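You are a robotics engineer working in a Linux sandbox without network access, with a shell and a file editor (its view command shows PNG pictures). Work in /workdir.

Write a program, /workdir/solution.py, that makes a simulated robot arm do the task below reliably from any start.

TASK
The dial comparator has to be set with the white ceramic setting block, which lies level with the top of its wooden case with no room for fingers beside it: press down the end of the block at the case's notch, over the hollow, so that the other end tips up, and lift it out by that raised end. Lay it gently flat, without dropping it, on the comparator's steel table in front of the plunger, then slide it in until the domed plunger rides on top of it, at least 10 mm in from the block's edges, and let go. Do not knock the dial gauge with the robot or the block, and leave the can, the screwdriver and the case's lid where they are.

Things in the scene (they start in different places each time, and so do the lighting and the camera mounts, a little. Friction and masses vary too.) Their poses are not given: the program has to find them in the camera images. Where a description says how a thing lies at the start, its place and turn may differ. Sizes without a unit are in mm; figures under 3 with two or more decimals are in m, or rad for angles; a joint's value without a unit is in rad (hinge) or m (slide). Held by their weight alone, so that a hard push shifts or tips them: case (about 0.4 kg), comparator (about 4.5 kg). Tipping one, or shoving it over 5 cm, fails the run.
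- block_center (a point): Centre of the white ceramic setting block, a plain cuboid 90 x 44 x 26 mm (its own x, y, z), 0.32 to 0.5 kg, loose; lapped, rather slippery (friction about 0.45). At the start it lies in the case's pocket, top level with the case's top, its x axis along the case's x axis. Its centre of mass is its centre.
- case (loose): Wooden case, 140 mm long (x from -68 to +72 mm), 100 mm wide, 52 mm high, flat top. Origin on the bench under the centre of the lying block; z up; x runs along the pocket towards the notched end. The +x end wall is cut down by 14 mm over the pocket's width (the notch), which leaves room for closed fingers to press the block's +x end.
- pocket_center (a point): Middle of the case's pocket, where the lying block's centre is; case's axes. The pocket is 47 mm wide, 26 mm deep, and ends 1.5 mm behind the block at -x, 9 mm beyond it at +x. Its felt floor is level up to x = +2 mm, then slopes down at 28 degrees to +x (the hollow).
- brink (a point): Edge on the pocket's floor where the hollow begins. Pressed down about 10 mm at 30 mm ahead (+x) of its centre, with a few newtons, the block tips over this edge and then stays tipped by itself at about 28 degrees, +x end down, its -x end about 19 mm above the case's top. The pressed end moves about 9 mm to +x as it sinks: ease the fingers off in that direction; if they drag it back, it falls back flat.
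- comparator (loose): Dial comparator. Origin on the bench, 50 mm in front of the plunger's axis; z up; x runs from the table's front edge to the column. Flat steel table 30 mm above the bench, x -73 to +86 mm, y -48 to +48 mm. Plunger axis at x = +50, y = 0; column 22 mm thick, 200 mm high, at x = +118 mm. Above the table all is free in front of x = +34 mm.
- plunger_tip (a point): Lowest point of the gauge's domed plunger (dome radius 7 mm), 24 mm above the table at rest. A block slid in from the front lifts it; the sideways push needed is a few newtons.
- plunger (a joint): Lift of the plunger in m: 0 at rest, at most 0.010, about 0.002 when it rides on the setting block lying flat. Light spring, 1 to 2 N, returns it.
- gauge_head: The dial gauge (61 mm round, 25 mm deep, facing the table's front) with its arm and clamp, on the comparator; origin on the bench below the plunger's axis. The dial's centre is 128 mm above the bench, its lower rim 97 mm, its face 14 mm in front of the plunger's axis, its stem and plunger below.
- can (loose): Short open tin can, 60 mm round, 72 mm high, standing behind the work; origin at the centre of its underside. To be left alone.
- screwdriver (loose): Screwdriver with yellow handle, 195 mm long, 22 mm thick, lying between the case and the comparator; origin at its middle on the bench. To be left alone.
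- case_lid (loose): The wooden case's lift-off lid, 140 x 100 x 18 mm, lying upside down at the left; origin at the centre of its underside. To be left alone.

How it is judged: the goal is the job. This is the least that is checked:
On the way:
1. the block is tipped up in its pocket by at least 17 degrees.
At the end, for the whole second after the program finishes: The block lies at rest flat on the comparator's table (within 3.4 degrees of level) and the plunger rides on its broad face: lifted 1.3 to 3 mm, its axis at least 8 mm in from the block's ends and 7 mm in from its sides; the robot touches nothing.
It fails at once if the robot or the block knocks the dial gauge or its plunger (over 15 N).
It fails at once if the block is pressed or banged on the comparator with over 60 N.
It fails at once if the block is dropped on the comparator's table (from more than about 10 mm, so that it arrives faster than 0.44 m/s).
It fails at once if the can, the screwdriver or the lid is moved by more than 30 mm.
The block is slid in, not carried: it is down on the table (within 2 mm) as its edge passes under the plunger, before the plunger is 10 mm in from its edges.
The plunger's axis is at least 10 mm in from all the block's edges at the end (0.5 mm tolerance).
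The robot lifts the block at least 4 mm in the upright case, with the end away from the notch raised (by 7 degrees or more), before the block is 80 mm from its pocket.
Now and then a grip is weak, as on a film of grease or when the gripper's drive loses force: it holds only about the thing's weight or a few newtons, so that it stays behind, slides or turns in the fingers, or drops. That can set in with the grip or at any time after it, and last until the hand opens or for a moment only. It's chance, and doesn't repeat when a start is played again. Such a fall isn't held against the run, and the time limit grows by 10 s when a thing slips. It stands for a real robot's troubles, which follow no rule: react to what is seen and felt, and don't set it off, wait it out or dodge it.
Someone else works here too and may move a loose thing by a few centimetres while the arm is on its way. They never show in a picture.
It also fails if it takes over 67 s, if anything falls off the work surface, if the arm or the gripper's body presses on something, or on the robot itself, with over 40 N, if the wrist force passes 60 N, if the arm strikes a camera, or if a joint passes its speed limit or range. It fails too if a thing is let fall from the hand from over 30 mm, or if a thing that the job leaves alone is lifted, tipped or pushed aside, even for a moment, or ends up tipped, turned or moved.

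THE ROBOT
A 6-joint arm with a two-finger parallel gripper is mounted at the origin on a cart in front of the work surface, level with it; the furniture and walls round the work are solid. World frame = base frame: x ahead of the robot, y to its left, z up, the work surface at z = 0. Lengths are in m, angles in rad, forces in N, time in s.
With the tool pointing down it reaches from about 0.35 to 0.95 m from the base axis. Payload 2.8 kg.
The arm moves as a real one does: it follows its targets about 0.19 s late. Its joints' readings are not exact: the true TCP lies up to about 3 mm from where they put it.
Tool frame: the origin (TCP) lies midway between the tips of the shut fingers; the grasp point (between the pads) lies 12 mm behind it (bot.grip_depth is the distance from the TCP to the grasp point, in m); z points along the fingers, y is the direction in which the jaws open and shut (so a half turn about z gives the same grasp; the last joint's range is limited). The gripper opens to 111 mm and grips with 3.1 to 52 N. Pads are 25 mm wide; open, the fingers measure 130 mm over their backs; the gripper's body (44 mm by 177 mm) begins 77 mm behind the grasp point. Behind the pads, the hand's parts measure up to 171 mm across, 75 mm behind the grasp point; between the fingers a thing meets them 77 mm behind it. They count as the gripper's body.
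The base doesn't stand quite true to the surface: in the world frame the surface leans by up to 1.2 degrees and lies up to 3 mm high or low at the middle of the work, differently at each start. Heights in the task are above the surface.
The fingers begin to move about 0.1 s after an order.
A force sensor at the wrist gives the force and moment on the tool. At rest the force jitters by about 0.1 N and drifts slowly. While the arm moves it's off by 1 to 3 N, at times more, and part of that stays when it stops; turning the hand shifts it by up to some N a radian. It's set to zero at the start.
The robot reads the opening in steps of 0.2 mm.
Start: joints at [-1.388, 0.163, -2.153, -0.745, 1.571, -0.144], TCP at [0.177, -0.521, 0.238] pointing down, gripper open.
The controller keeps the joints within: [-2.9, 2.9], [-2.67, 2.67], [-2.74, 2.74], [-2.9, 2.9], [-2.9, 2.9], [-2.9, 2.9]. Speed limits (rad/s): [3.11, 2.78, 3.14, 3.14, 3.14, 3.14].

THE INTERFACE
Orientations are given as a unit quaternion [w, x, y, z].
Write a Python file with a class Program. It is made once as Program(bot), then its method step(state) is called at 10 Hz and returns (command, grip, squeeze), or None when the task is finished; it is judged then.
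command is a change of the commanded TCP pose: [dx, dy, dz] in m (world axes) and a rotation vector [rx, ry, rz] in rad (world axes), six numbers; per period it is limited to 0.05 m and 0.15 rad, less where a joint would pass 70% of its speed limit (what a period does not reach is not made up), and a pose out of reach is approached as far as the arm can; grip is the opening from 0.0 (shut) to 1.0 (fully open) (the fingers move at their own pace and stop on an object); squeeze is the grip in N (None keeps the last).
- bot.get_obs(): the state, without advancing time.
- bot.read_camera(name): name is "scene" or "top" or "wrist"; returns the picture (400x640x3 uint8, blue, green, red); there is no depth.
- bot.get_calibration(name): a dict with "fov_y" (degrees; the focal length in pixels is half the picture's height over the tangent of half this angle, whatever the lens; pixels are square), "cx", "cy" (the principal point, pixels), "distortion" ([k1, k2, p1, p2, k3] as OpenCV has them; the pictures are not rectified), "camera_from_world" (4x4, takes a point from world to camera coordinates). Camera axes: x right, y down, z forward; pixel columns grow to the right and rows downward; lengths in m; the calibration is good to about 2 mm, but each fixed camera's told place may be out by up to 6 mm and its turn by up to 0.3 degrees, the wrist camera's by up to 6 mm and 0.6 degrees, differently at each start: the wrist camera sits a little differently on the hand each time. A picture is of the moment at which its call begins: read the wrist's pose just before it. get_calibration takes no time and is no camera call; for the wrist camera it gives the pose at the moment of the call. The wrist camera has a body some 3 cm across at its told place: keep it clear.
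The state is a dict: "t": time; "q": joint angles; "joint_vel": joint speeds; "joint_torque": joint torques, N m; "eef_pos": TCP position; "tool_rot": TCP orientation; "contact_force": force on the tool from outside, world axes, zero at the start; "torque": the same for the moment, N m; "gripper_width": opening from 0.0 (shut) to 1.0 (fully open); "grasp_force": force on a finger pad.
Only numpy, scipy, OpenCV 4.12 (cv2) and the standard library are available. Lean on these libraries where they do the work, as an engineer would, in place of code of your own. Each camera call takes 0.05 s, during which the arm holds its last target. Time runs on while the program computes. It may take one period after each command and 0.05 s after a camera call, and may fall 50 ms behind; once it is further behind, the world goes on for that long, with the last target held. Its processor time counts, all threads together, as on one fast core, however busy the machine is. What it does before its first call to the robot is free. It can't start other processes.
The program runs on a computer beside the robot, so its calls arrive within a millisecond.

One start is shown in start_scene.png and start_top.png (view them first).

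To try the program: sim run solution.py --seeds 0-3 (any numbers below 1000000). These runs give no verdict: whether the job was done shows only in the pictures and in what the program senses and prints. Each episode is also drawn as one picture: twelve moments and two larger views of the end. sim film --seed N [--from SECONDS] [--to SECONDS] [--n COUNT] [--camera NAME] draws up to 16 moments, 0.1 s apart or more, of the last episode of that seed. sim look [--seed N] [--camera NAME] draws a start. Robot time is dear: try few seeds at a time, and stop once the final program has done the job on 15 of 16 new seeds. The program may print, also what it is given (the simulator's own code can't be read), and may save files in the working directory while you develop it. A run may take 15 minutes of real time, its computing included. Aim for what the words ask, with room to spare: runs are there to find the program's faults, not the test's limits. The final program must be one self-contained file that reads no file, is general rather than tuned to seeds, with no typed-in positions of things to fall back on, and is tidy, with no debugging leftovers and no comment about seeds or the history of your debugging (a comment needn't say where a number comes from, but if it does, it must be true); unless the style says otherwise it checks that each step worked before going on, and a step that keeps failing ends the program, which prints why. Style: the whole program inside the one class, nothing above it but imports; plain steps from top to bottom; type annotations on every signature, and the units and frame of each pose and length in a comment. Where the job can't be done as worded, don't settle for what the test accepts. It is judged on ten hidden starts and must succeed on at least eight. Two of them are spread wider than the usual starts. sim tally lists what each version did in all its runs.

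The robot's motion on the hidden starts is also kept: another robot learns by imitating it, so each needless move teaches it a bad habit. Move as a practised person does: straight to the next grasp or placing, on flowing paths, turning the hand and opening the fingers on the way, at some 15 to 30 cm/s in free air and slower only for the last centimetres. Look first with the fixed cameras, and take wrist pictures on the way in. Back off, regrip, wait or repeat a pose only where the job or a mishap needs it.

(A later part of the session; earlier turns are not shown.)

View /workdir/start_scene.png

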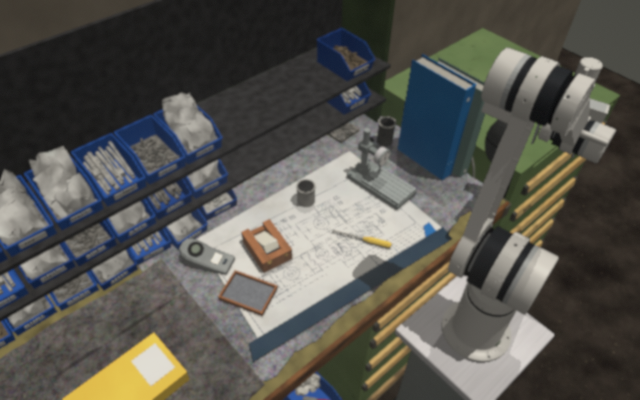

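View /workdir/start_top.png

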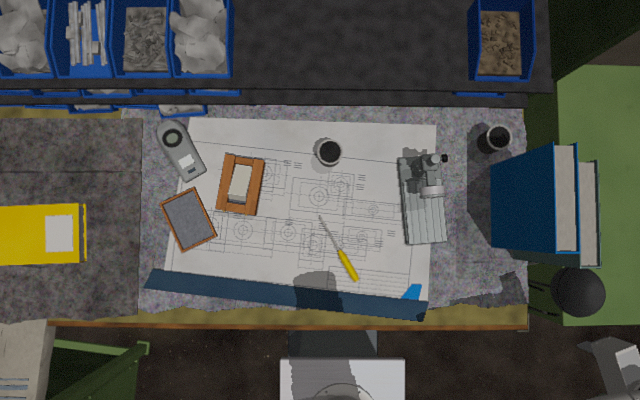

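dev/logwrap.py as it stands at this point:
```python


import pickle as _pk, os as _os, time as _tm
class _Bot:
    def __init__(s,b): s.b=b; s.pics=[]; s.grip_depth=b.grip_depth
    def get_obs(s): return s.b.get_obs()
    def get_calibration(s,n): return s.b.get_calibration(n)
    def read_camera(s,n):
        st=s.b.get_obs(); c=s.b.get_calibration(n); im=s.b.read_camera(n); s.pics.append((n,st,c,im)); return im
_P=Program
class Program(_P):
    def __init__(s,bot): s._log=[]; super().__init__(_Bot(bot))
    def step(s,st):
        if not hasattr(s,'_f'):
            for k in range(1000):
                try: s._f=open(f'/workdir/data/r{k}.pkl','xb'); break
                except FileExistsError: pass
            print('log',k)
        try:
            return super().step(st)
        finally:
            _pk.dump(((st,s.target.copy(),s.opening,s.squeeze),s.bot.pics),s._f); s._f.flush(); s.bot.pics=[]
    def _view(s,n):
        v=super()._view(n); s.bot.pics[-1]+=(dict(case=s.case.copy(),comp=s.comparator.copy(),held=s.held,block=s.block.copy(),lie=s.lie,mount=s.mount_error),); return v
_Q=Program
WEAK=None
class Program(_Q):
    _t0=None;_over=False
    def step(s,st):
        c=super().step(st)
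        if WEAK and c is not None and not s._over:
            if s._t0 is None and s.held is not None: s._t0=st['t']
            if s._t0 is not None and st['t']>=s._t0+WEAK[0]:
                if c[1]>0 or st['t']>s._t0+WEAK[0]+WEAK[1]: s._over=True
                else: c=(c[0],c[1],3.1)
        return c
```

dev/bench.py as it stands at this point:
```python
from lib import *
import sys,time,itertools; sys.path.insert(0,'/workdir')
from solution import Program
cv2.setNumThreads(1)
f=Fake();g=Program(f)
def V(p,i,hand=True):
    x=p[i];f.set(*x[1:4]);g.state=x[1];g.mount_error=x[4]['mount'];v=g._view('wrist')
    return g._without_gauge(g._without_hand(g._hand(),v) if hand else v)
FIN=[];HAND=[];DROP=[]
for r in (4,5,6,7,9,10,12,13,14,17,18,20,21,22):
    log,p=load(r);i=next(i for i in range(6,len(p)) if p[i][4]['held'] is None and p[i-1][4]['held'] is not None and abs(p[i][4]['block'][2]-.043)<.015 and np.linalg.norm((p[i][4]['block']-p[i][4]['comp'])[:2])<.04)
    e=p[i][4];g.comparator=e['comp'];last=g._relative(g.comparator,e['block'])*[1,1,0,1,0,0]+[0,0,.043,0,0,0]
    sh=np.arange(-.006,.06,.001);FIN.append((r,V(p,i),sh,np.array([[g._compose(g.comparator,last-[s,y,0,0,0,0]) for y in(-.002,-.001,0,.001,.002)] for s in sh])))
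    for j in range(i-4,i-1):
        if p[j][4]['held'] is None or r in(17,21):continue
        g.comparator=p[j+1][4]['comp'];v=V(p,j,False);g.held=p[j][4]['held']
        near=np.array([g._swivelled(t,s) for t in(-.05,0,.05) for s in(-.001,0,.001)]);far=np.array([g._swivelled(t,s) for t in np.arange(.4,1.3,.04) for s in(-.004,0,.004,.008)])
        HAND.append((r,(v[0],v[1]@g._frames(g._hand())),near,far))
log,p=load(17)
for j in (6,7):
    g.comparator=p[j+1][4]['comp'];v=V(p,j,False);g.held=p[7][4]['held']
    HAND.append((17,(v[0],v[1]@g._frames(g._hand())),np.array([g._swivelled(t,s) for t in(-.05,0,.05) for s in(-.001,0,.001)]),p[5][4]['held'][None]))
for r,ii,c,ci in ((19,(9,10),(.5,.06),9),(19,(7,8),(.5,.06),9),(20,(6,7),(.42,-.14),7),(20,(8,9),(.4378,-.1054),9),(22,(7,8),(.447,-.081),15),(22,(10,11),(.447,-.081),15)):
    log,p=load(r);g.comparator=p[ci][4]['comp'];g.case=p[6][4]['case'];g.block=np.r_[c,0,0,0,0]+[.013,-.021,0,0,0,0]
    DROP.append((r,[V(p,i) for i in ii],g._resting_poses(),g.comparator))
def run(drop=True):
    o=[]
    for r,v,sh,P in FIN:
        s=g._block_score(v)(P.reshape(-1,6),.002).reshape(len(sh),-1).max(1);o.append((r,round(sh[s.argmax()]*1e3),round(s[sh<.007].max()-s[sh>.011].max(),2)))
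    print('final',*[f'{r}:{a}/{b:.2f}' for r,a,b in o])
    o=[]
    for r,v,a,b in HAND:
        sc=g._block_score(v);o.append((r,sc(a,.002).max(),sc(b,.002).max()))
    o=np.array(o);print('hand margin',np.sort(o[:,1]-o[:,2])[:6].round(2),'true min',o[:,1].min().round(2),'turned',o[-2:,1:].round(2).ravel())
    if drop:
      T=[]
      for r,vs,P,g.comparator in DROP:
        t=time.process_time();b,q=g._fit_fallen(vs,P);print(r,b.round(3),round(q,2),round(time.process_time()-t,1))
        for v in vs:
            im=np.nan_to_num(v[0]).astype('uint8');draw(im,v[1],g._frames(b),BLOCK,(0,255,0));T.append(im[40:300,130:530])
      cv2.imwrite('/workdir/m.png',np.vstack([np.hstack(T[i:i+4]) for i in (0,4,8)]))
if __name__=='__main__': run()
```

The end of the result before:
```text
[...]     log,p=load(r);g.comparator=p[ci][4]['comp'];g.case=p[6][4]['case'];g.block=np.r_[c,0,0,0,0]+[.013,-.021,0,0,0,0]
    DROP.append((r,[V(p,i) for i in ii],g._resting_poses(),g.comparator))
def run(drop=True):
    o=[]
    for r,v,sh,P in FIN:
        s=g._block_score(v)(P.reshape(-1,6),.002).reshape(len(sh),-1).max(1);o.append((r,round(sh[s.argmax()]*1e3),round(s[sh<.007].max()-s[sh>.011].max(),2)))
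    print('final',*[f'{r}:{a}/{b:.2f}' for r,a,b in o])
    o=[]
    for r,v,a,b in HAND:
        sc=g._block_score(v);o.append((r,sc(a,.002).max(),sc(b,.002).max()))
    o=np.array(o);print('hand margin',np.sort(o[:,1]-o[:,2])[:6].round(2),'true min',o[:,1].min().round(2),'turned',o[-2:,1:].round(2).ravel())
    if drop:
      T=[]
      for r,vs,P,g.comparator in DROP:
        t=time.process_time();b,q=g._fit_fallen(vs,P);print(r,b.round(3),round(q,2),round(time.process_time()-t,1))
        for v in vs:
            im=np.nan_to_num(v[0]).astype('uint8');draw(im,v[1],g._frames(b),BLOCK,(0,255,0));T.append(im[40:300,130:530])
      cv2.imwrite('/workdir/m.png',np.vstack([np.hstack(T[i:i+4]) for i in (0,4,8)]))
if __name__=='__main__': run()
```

```bash
cd /workdir && cat > dev/same.py <<'EOF'
import pickle,sys,importlib.util,numpy as np,ast
def mod(p):
    s=importlib.util.spec_from_file_location('m',p);m=importlib.util.module_from_spec(s);s.loader.exec_module(m);return m
def recs(k):
    f=open(f'/workdir/data/r{k}.pkl','rb');o=[]
    try:
        while 1:o.append(pickle.load(f))
    except EOFError:return o
class B:
    def get_obs(s):return s.p[0][1] if s.p else s.st
    def get_calibration(s,n):return (s.p[0] if s.p else s.l)[2]
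    def read_camera(s,n):
        if s.p:s.l=s.p.pop(0)
        return s.l[3]
for k in sys.argv[1:]:
    R=recs(k);O=[]
    for p in('/workdir/dev/before_tidy.py','/workdir/solution.py'):
        b=B();g=mod(p).Program(b);o=[]
        for (st,*_),pics in R:
            b.st=st;b.p=list(pics);c=g.step(st)
            if c is None:break
            o.append(np.r_[c[0],c[1],c[2]])
        O.append(np.array(o))
    print(k,len(R),O[0].shape,O[1].shape,abs(O[0]-O[1]).max())
t=ast.parse(open('/workdir/solution.py').read())
for n in ast.walk(t):
    if isinstance(n,ast.FunctionDef):
        a=n.args.args+([n.args.vararg] if n.args.vararg else [])
        if n.returns is None or any(x.annotation is None and x.arg!='self' for x in a):print('unannotated',n.name)
EOF
python3 dev/same.py 23 24 20
```

```text
At 6.7 s: the block has slipped out of the fingers.
Done: the plunger is 20 mm in from the block's edges; the needle is not legible.
At 6.7 s: the block has slipped out of the fingers.
Done: the plunger is 20 mm in from the block's edges; the needle is not legible.
23 166 (165, 8) (165, 8) 0.0
Done: the plunger is 21 mm in from the block's edges; the needle has turned by 63 degrees.
Done: the plunger is 21 mm in from the block's edges; the needle has turned by 63 degrees.
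24 137 (136, 8) (136, 8) 0.0
At 5.6 s: the block has slipped out of the fingers.
At 12.5 s: the fingers shut to 70 mm, not on the block's sides.
Stopped: the wrist camera does not show the comparator.
At 5.6 s: the block has slipped out of the fingers.
At 12.5 s: the fingers shut to 70 mm, not on the block's sides.
Stopped: the wrist camera does not show the comparator.
20 210 (194, 8) (194, 8) 0.0
```

```bash
cd /workdir && sim run solution.py --seeds 100-103
```

```text
seed 100: ran (12.5 s, 0.05 s of it while the program computed)
  peaks (forces smoothed over 0.04 s; joint_speed as a share of its limit): {'wrist_N': 12.04, 'joint_speed': 0.31}
  printed:
    Done: the plunger is 21 mm in from the block's edges; the needle is not legible.
seed 101: ran (11.95 s)
  peaks (forces smoothed over 0.04 s; joint_speed as a share of its limit): {'wrist_N': 15.26, 'joint_speed': 0.28}
  printed:
    Done: the plunger is 20 mm in from the block's edges; the needle has turned by 72 degrees.
seed 102: ran (13.13 s, 0.08 s of it while the program computed)
  peaks (forces smoothed over 0.04 s; joint_speed as a share of its limit): {'wrist_N': 13.39, 'joint_speed': 0.32}; upsets: ['comparator was moved 26 mm at 6.5 s']
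  printed:
    Done: the plunger is 21 mm in from the block's edges; the needle has turned by 63 degrees.
seed 103: ran (16.3 s, 0.1 s of it while the program computed)
  peaks (forces smoothed over 0.04 s; joint_speed as a share of its limit): {'wrist_N': 13.71, 'joint_speed': 0.3}; upsets: ['comparator was moved 18 mm at 9.5 s']
  printed:
    At 5.1 s: the block has slipped out of the fingers.
    Done: the plunger is 21 mm in from the block's edges; the needle is not legible.
seed 100 drawn, picture: /workdir/pics/film_31_100.png
seed 101 drawn, picture: /workdir/pics/film_31_101.png
seed 102 drawn, picture: /workdir/pics/film_31_102.png
seed 103 drawn, picture: /workdir/pics/film_31_103.png
4 run
```

View /workdir/pics/film_31_103.png

```bash
cd /workdir && cat > dev/ends.py <<'EOF'
import cv2,sys,glob,numpy as np
T=[]
for s in sys.argv[1:]:
    f=sorted(glob.glob(f'/workdir/pics/film_*_{s}.png'),key=lambda p:int(p.split('_')[1]))[-1];im=cv2.imread(f)[675:]
    T.append(cv2.putText(im[:360].copy(),s,(5,350),0,1,(0,255,255),2))
cv2.imwrite('/workdir/m.png',np.vstack(T))
EOF
python3 dev/ends.py 100 101 102
```

View /workdir/m.png

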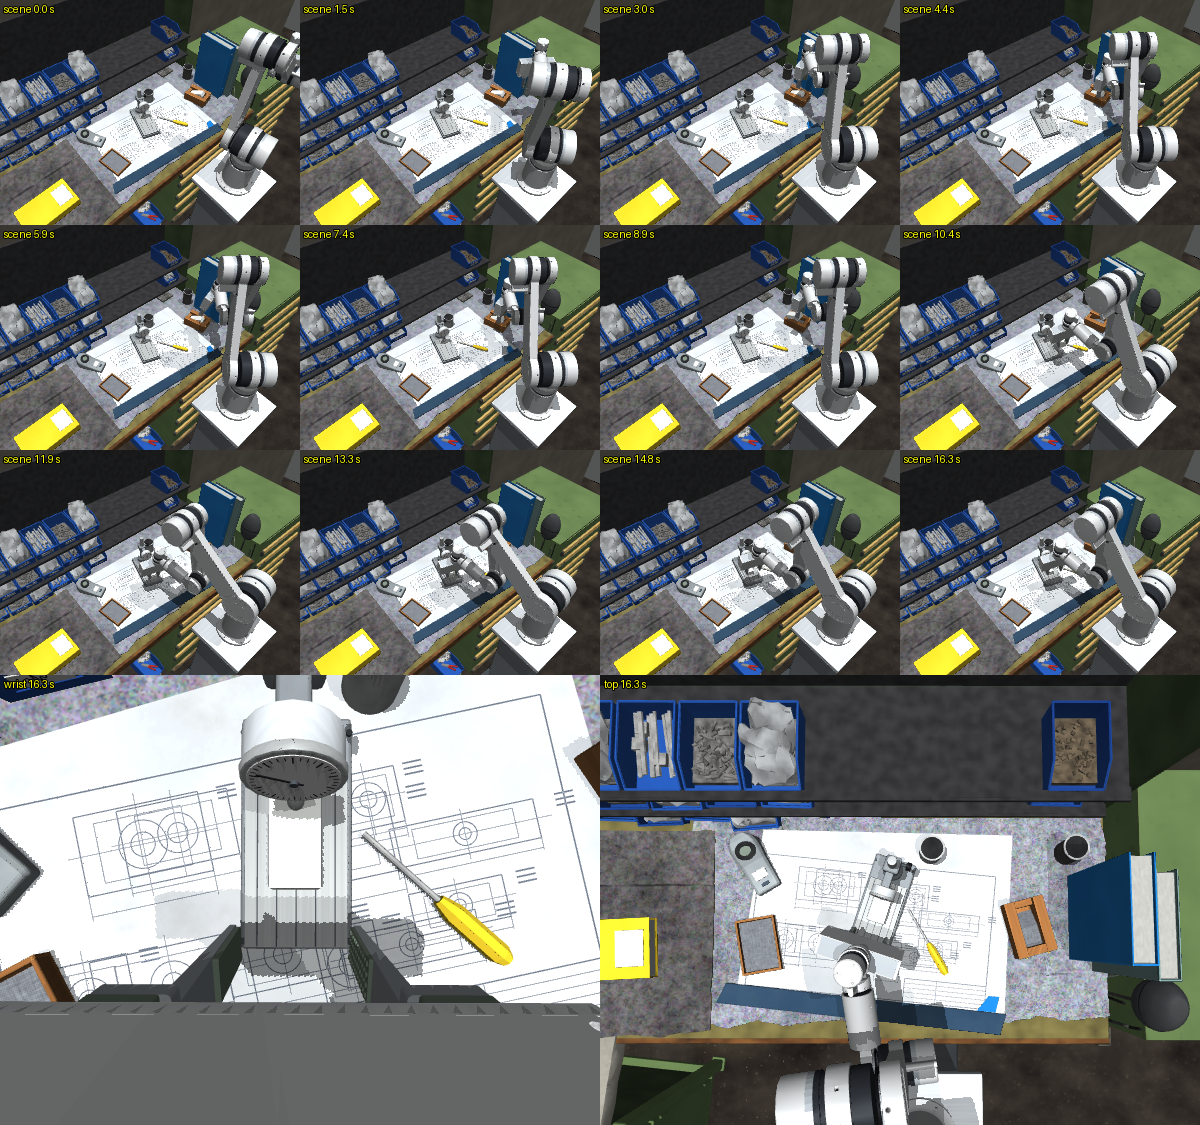

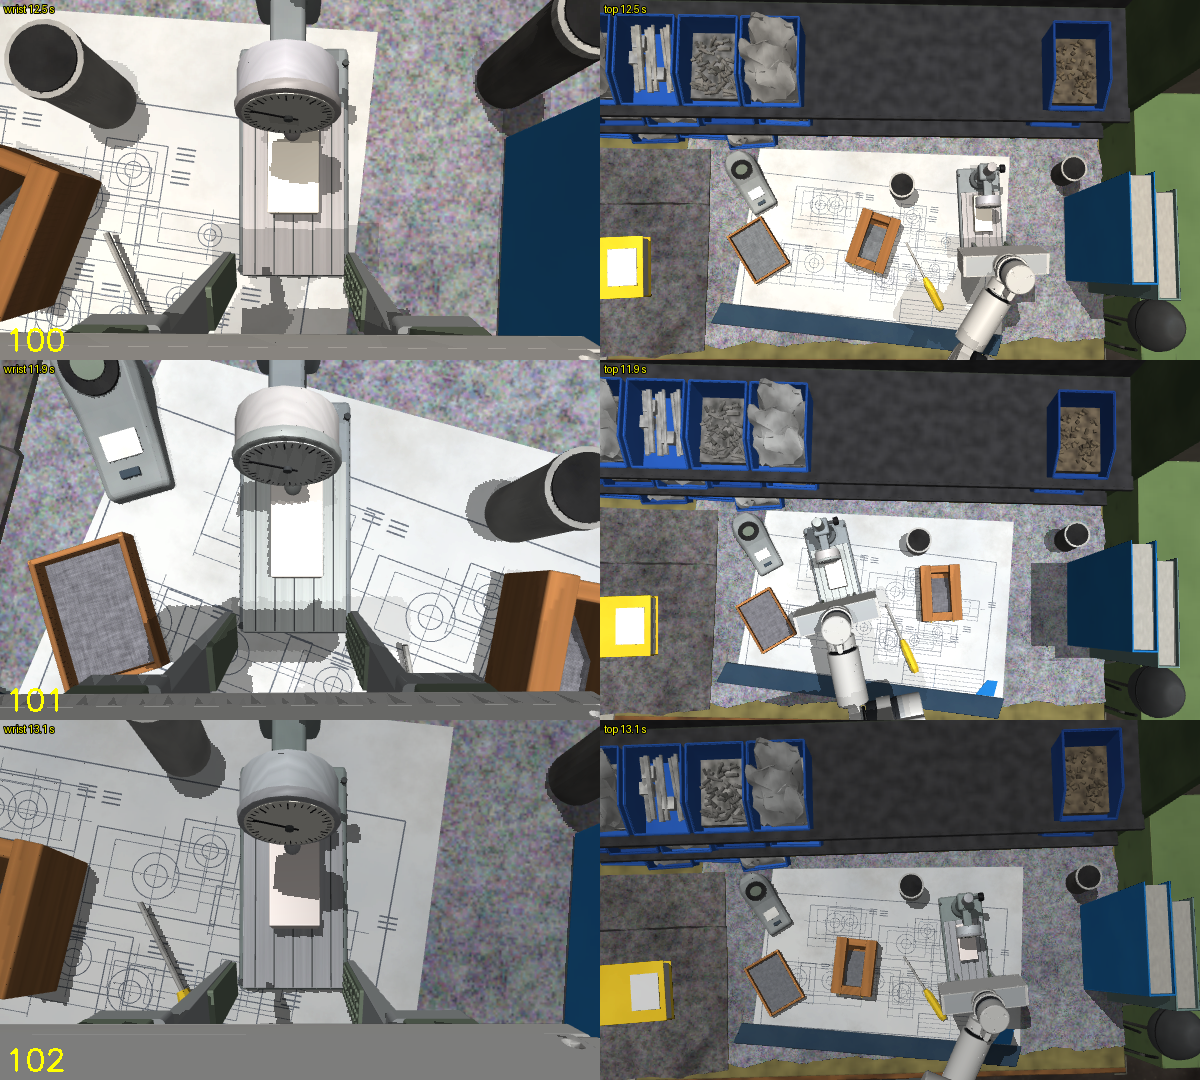

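```bash
cd /workdir && sim run solution.py --seeds 104-107 && python3 dev/ends.py 104 105 106 107
```

View /workdir/m.png

```text
seed 104: ran (13.67 s, 0.12 s of it while the program computed)
  peaks (forces smoothed over 0.04 s; joint_speed as a share of its limit): {'wrist_N': 13.68, 'joint_speed': 0.29}
  printed:
    Done: the plunger is 17 mm in from the block's edges; the needle has turned by 66 degrees.
seed 105: ran (14.0 s)
  peaks (forces smoothed over 0.04 s; joint_speed as a share of its limit): {'wrist_N': 13.96, 'joint_speed': 0.33}; upsets: ['comparator was moved 29 mm at 7.5 s']
  printed:
    Done: the plunger is 22 mm in from the block's edges; the needle has turned by 66 degrees.
seed 106: ran (13.21 s, 0.16 s of it while the program computed)
  peaks (forces smoothed over 0.04 s; joint_speed as a share of its limit): {'wrist_N': 15.07, 'joint_speed': 0.26}
  printed:
    Done: the plunger is 21 mm in from the block's edges; the needle has turned by 60 degrees.
seed 107: ran (16.9 s)
  peaks (forces smoothed over 0.04 s; joint_speed as a share of its limit): {'wrist_N': 15.31, 'joint_speed': 0.51}
  printed:
    At 5.3 s: the block has slipped out of the fingers.
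    Done: the plunger is 20 mm in from the block's edges; the needle has turned by 63 degrees.
seed 104 drawn, picture: /workdir/pics/film_35_104.png
seed 105 drawn, picture: /workdir/pics/film_35_105.png
seed 106 drawn, picture: /workdir/pics/film_35_106.png
seed 107 drawn, picture: /workdir/pics/film_35_107.png
4 run
```

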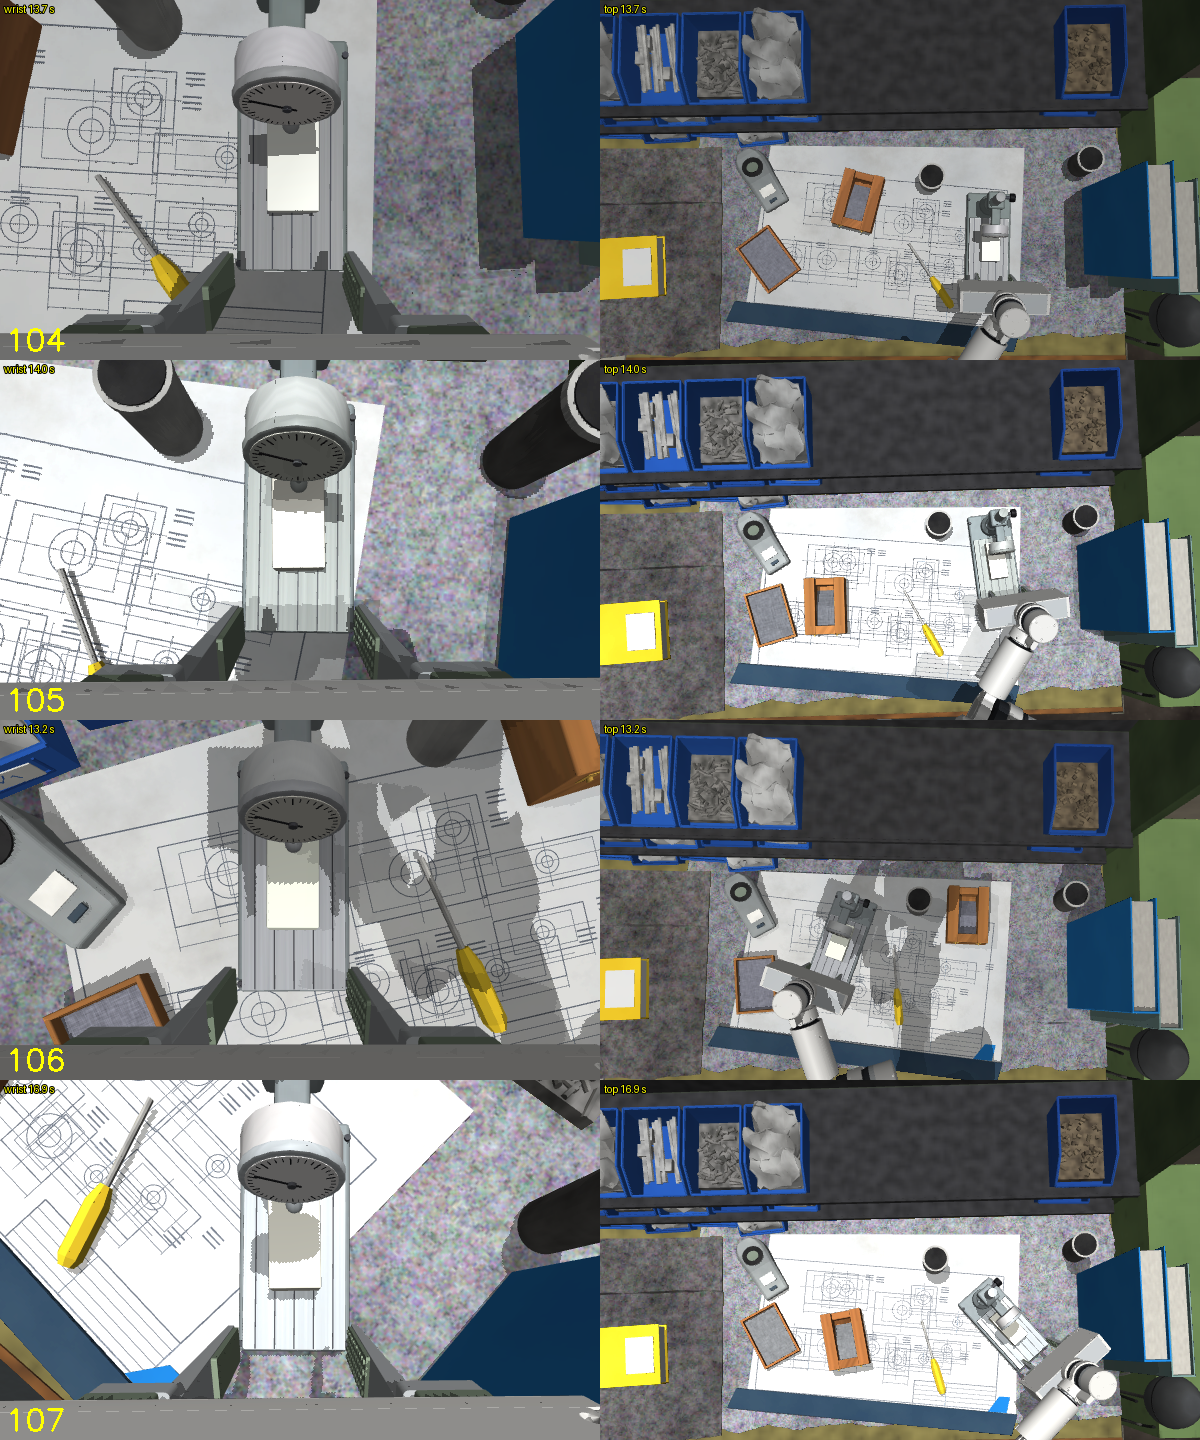

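```bash
cd /workdir && sim run solution.py --seeds 108-111 && python3 dev/ends.py 108 109 110 111
```

View /workdir/m.png

```text
seed 108: ran (13.55 s)
  peaks (forces smoothed over 0.04 s; joint_speed as a share of its limit): {'wrist_N': 15.41, 'joint_speed': 0.3}; upsets: ['comparator was moved 27 mm at 6.8 s']
  printed:
    Done: the plunger is 17 mm in from the block's edges; the needle has turned by 60 degrees.
seed 109: ran (13.1 s, 0.05 s of it while the program computed)
  peaks (forces smoothed over 0.04 s; joint_speed as a share of its limit): {'wrist_N': 14.29, 'joint_speed': 0.29}
  printed:
    Done: the plunger is 20 mm in from the block's edges; the needle has turned by 66 degrees.
seed 110: ran (11.9 s, 0.05 s of it while the program computed)
  peaks (forces smoothed over 0.04 s; joint_speed as a share of its limit): {'wrist_N': 15.99, 'joint_speed': 0.32}
  printed:
    Done: the plunger is 21 mm in from the block's edges; the needle has turned by 72 degrees.
seed 111: ran (13.11 s, 0.06 s of it while the program computed)
  peaks (forces smoothed over 0.04 s; joint_speed as a share of its limit): {'wrist_N': 13.47, 'joint_speed': 0.32}
  printed:
    Done: the plunger is 21 mm in from the block's edges; the needle has turned by 66 degrees.
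seed 108 drawn, picture: /workdir/pics/film_39_108.png
seed 109 drawn, picture: /workdir/pics/film_39_109.png
seed 110 drawn, picture: /workdir/pics/film_39_110.png
seed 111 drawn, picture: /workdir/pics/film_39_111.png
4 run
```

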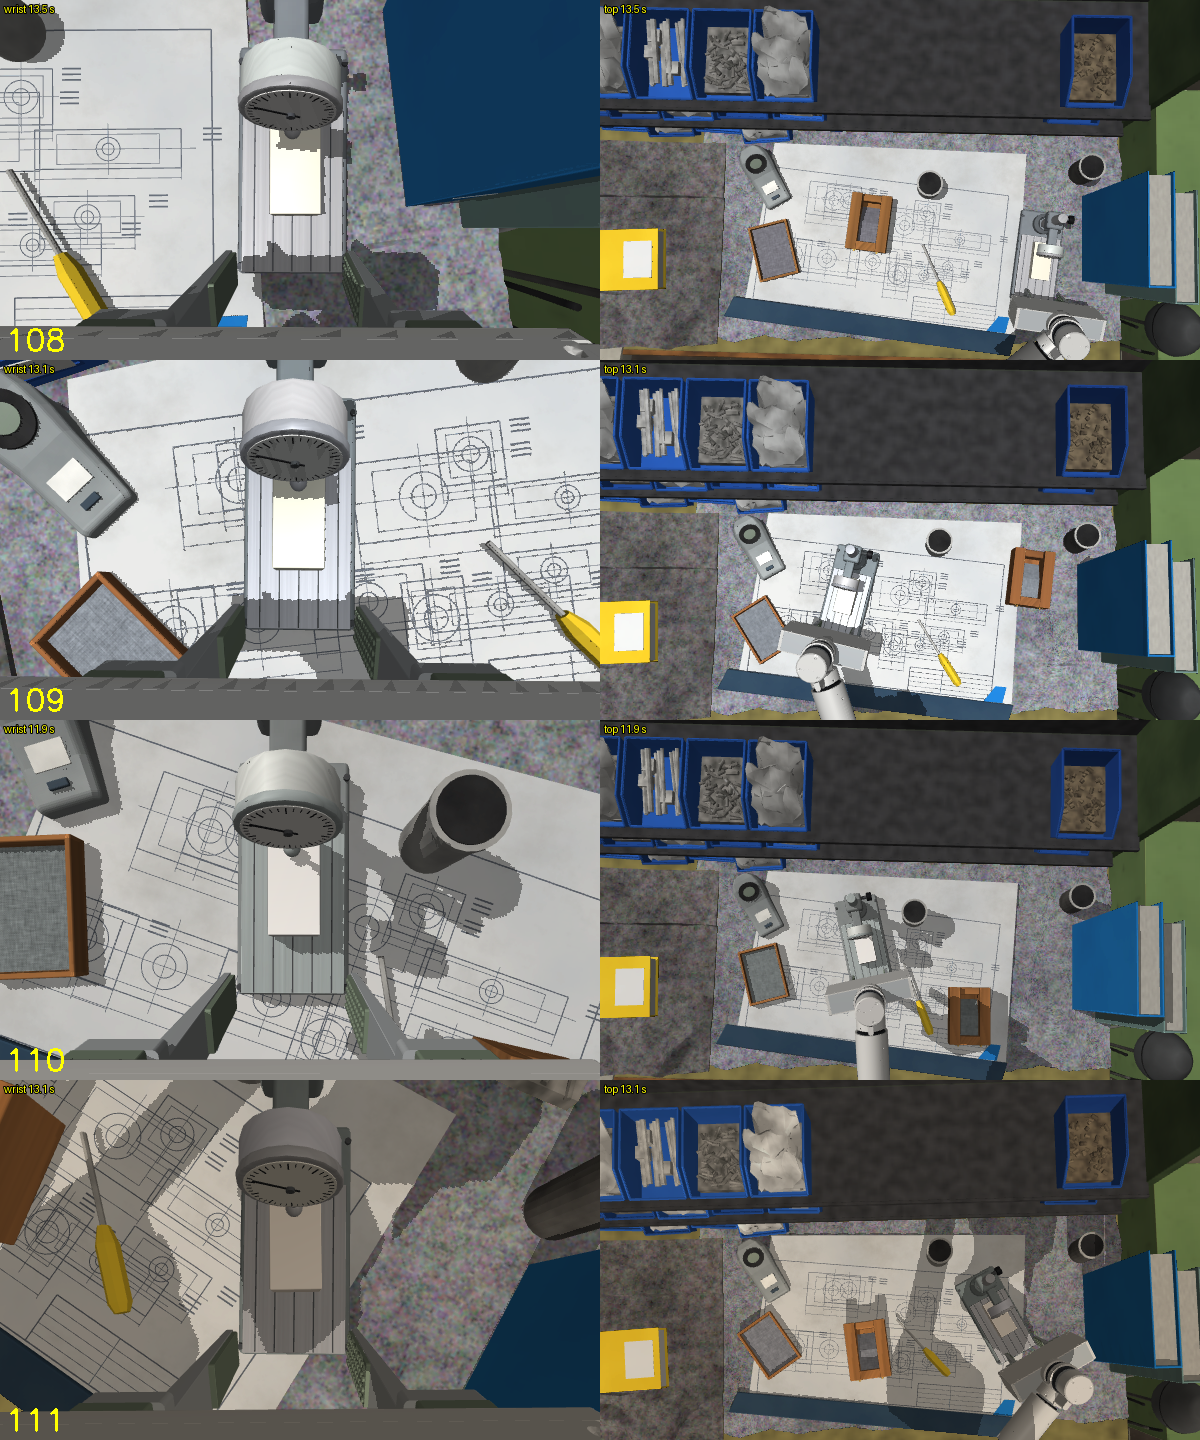

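```bash
cd /workdir && sim run solution.py --seeds 112-115 && python3 dev/ends.py 112 113 114 115; sim tally | tail -4
```

View /workdir/m.png

```text
seed 112: ran (12.8 s, 0.05 s of it while the program computed)
  peaks (forces smoothed over 0.04 s; joint_speed as a share of its limit): {'wrist_N': 6.12, 'joint_speed': 0.32}
  printed:
    Done: the plunger is 18 mm in from the block's edges; the needle has turned by 66 degrees.
seed 113: ran (13.34 s, 0.09 s of it while the program computed)
  peaks (forces smoothed over 0.04 s; joint_speed as a share of its limit): {'wrist_N': 14.78, 'joint_speed': 0.31}
  printed:
    Done: the plunger is 19 mm in from the block's edges; the needle has turned by 66 degrees.
seed 114: ran (12.82 s, 0.07 s of it while the program computed)
  peaks (forces smoothed over 0.04 s; joint_speed as a share of its limit): {'wrist_N': 9.03, 'joint_speed': 0.26}
  printed:
    Done: the plunger is 21 mm in from the block's edges; the needle has turned by 69 degrees.
seed 115: ran (15.95 s, 0.15 s of it while the program computed)
  peaks (forces smoothed over 0.04 s; joint_speed as a share of its limit): {'wrist_N': 13.18, 'joint_speed': 0.41}
  printed:
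    Done: the plunger is 21 mm in from the block's edges; the needle has turned by 66 degrees.
seed 112 drawn, picture: /workdir/pics/film_43_112.png
seed 113 drawn, picture: /workdir/pics/film_43_113.png
seed 114 drawn, picture: /workdir/pics/film_43_114.png
seed 115 drawn, picture: /workdir/pics/film_43_115.png
4 run
version 12, dev/run.py: 2 runs, on seeds 7-8; peak wrist force 14 N, highest fall 21 mm, largest shift of a thing to be left alone 43 mm
version 13, dev/run.py: 1 runs, on seeds 4; peak wrist force 12 N, highest fall 18 mm, largest shift of a thing to be left alone 0 mm
version 14, dev/run.py: 1 runs, on seeds 35; peak wrist force 16 N, highest fall 0 mm, largest shift of a thing to be left alone 0 mm
version 15, solution.py as it stands: 16 runs, on seeds 100-115; peak wrist force 16 N, highest fall 0 mm, largest shift of a thing to be left alone 0 mm
```

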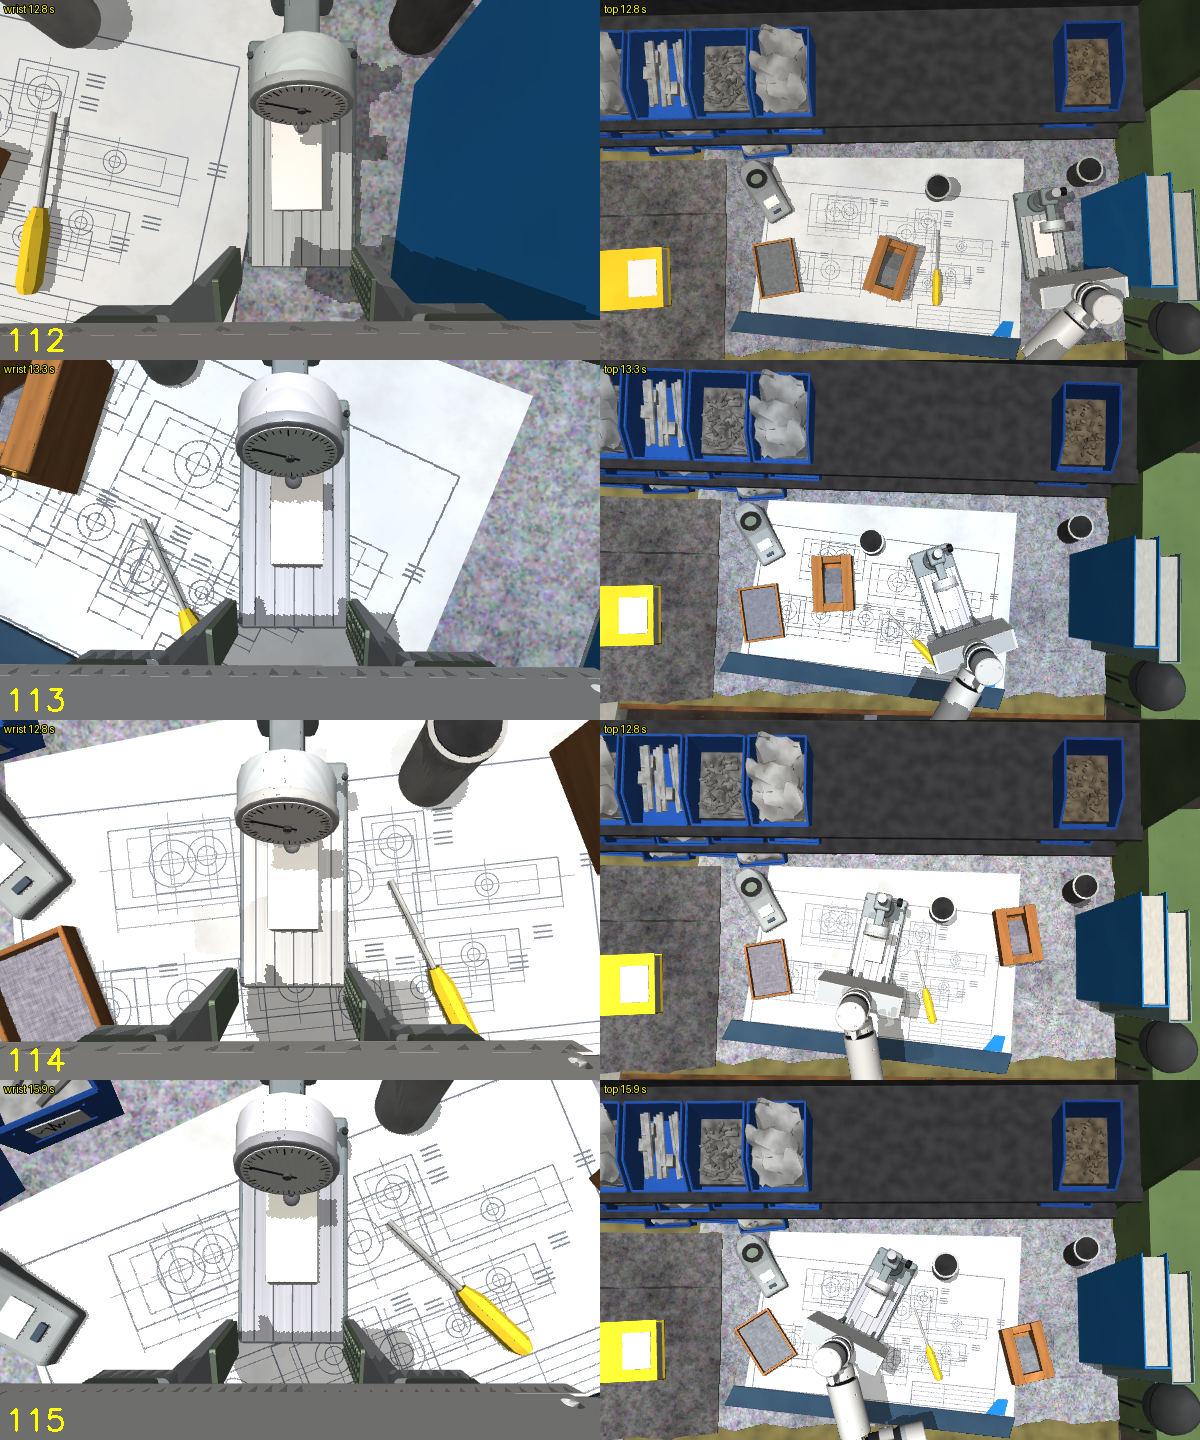

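```bash
cd /workdir && sim film --seed 115 --from 2.4 --to 8.4 --n 12 --camera wrist; sim look --seed 100 --camera top; sim film --seed 100 --from 2.6 --to 3.4 --n 1 --camera wrist
```

```text
picture: /workdir/pics/part_1_115.png
picture: /workdir/pics/look_119.png
picture: /workdir/pics/part_2_100.png
```

View /workdir/pics/part_1_115.png

```bash
cd /workdir && for s in $(seq 100 115); do sim film --seed $s --from 2.8 --to 4.0 --n 4 --camera wrist; done > /tmp/l.txt; python3 - <<'EOF'
import cv2,numpy as np
T=[]
for l in open('/tmp/l.txt'):
    p=l.split()[-1];im=cv2.imread(p)
    T.append(cv2.putText(cv2.resize(im,(800,int(800*im.shape[0]/im.shape[1]))),p[-7:-4],(5,60),0,1,(0,255,255),2))
print(im.shape)
cv2.imwrite('m.png',np.vstack([np.hstack(T[i:i+2]) for i in range(0,16,2)]))
EOF
```

View /workdir/m.png

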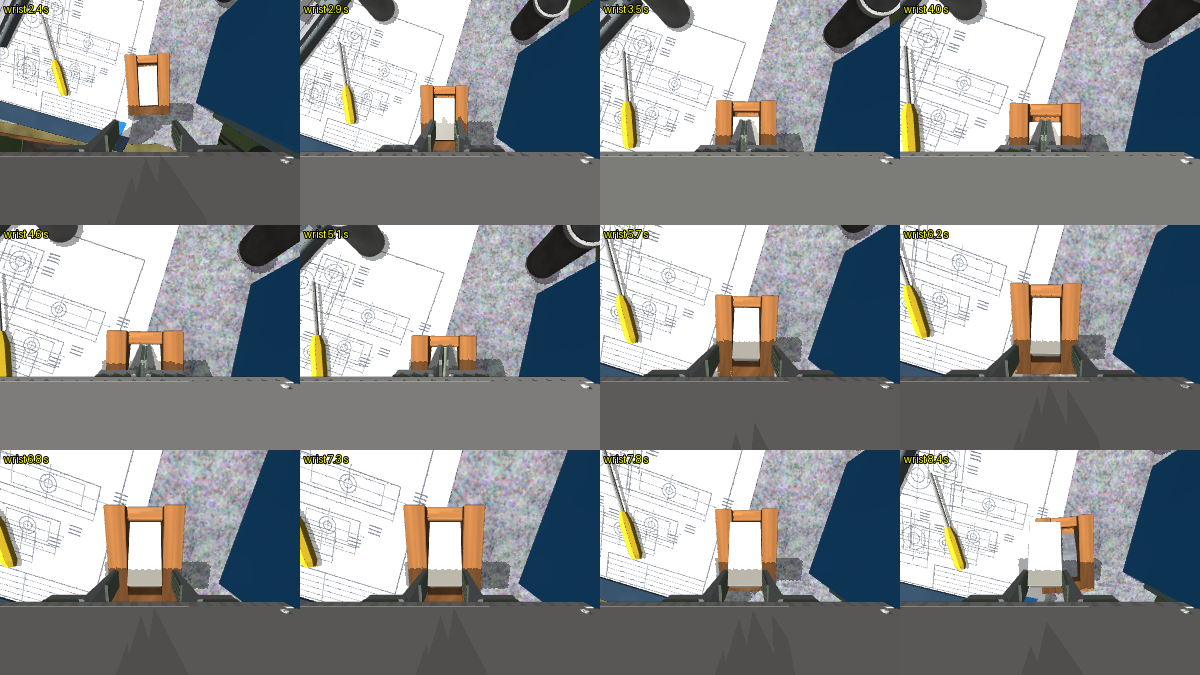

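```text
(900, 1200, 3)
```

```text
read_image /workdir/m.png failed: ret.returncode=1, ret.stderr=b'convert: the picture is 1600x4800 pixels; each side may be at most 4096\n'
```

```bash
cd /workdir && python3 - <<'EOF'
import cv2,numpy as np
T=[]
for l in open('/tmp/l.txt'):
    p=l.split()[-1];im=cv2.imread(p)[450:750,750:1050]
    T.append(cv2.putText(im.copy(),p[-7:-4],(5,30),0,1,(0,0,255),2))
cv2.imwrite('m.png',np.vstack([np.hstack(T[i:i+4]) for i in range(0,16,4)]))
EOF
rm -rf __pycache__; head -12 solution.py; grep -n "print(\|seed\|open(" solution.py
```

View /workdir/m.png

```text
import collections
import functools
import itertools
import operator
from collections.abc import Callable, Iterator, Sequence
from typing import Any

import cv2
import numpy as np
from scipy.interpolate import CubicHermiteSpline, PchipInterpolator
from scipy.spatial.transform import Rotation

103:                    print(f"At {self.state['t']:.1f} s: {mishap}.")
108:            print(f"Stopped: {reason}.")
272:        print(f"Done: the plunger is {1000 * margin:.0f} mm in from the block's edges; the needle {reading}.")
```

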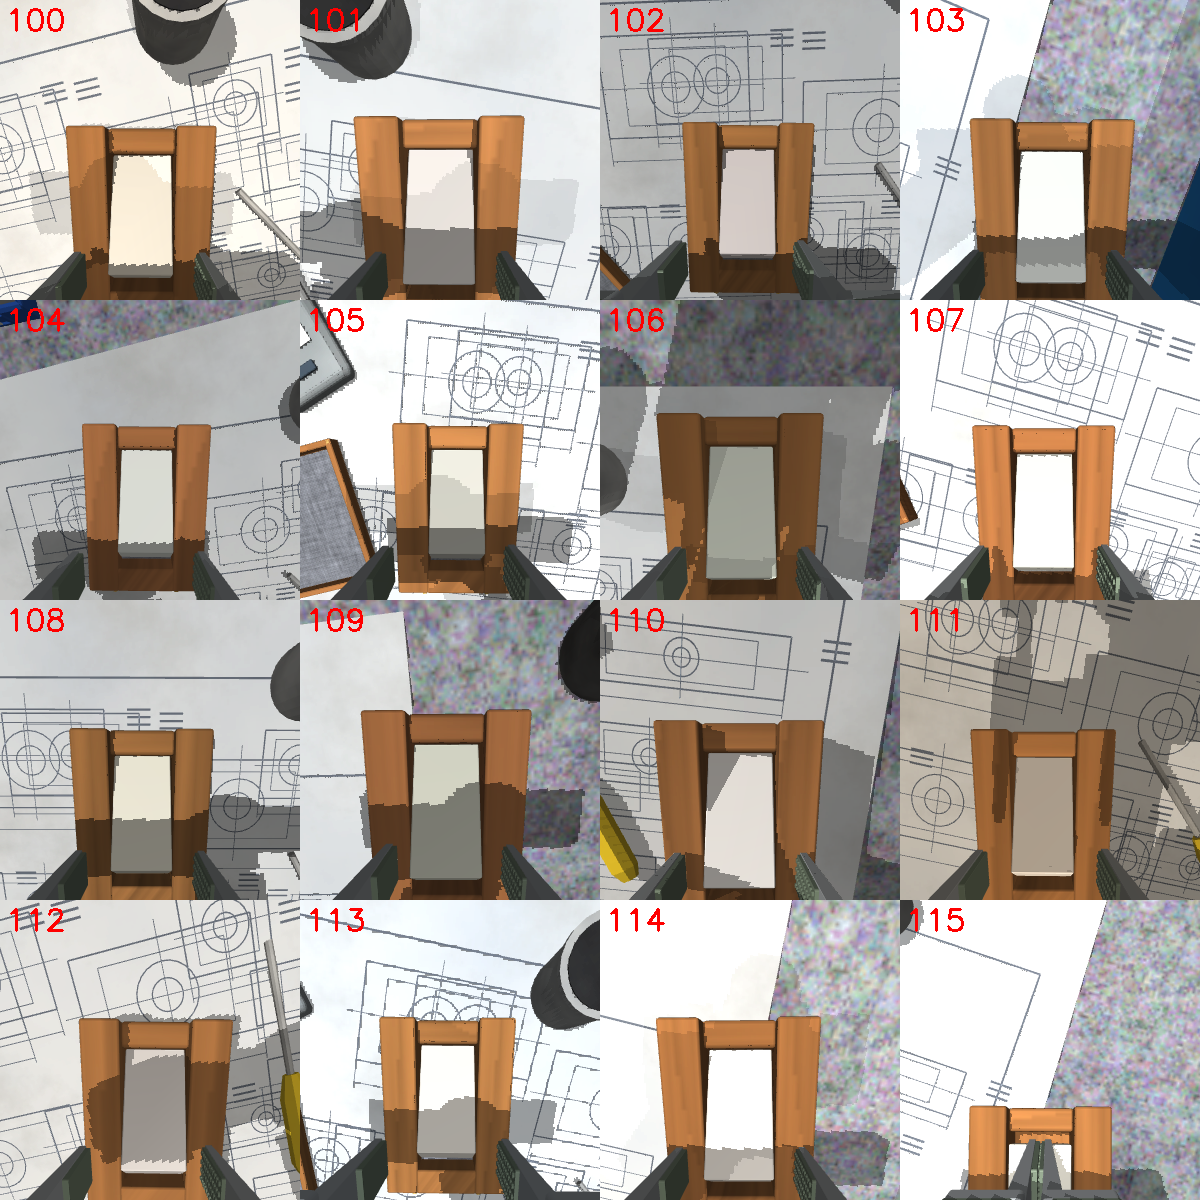

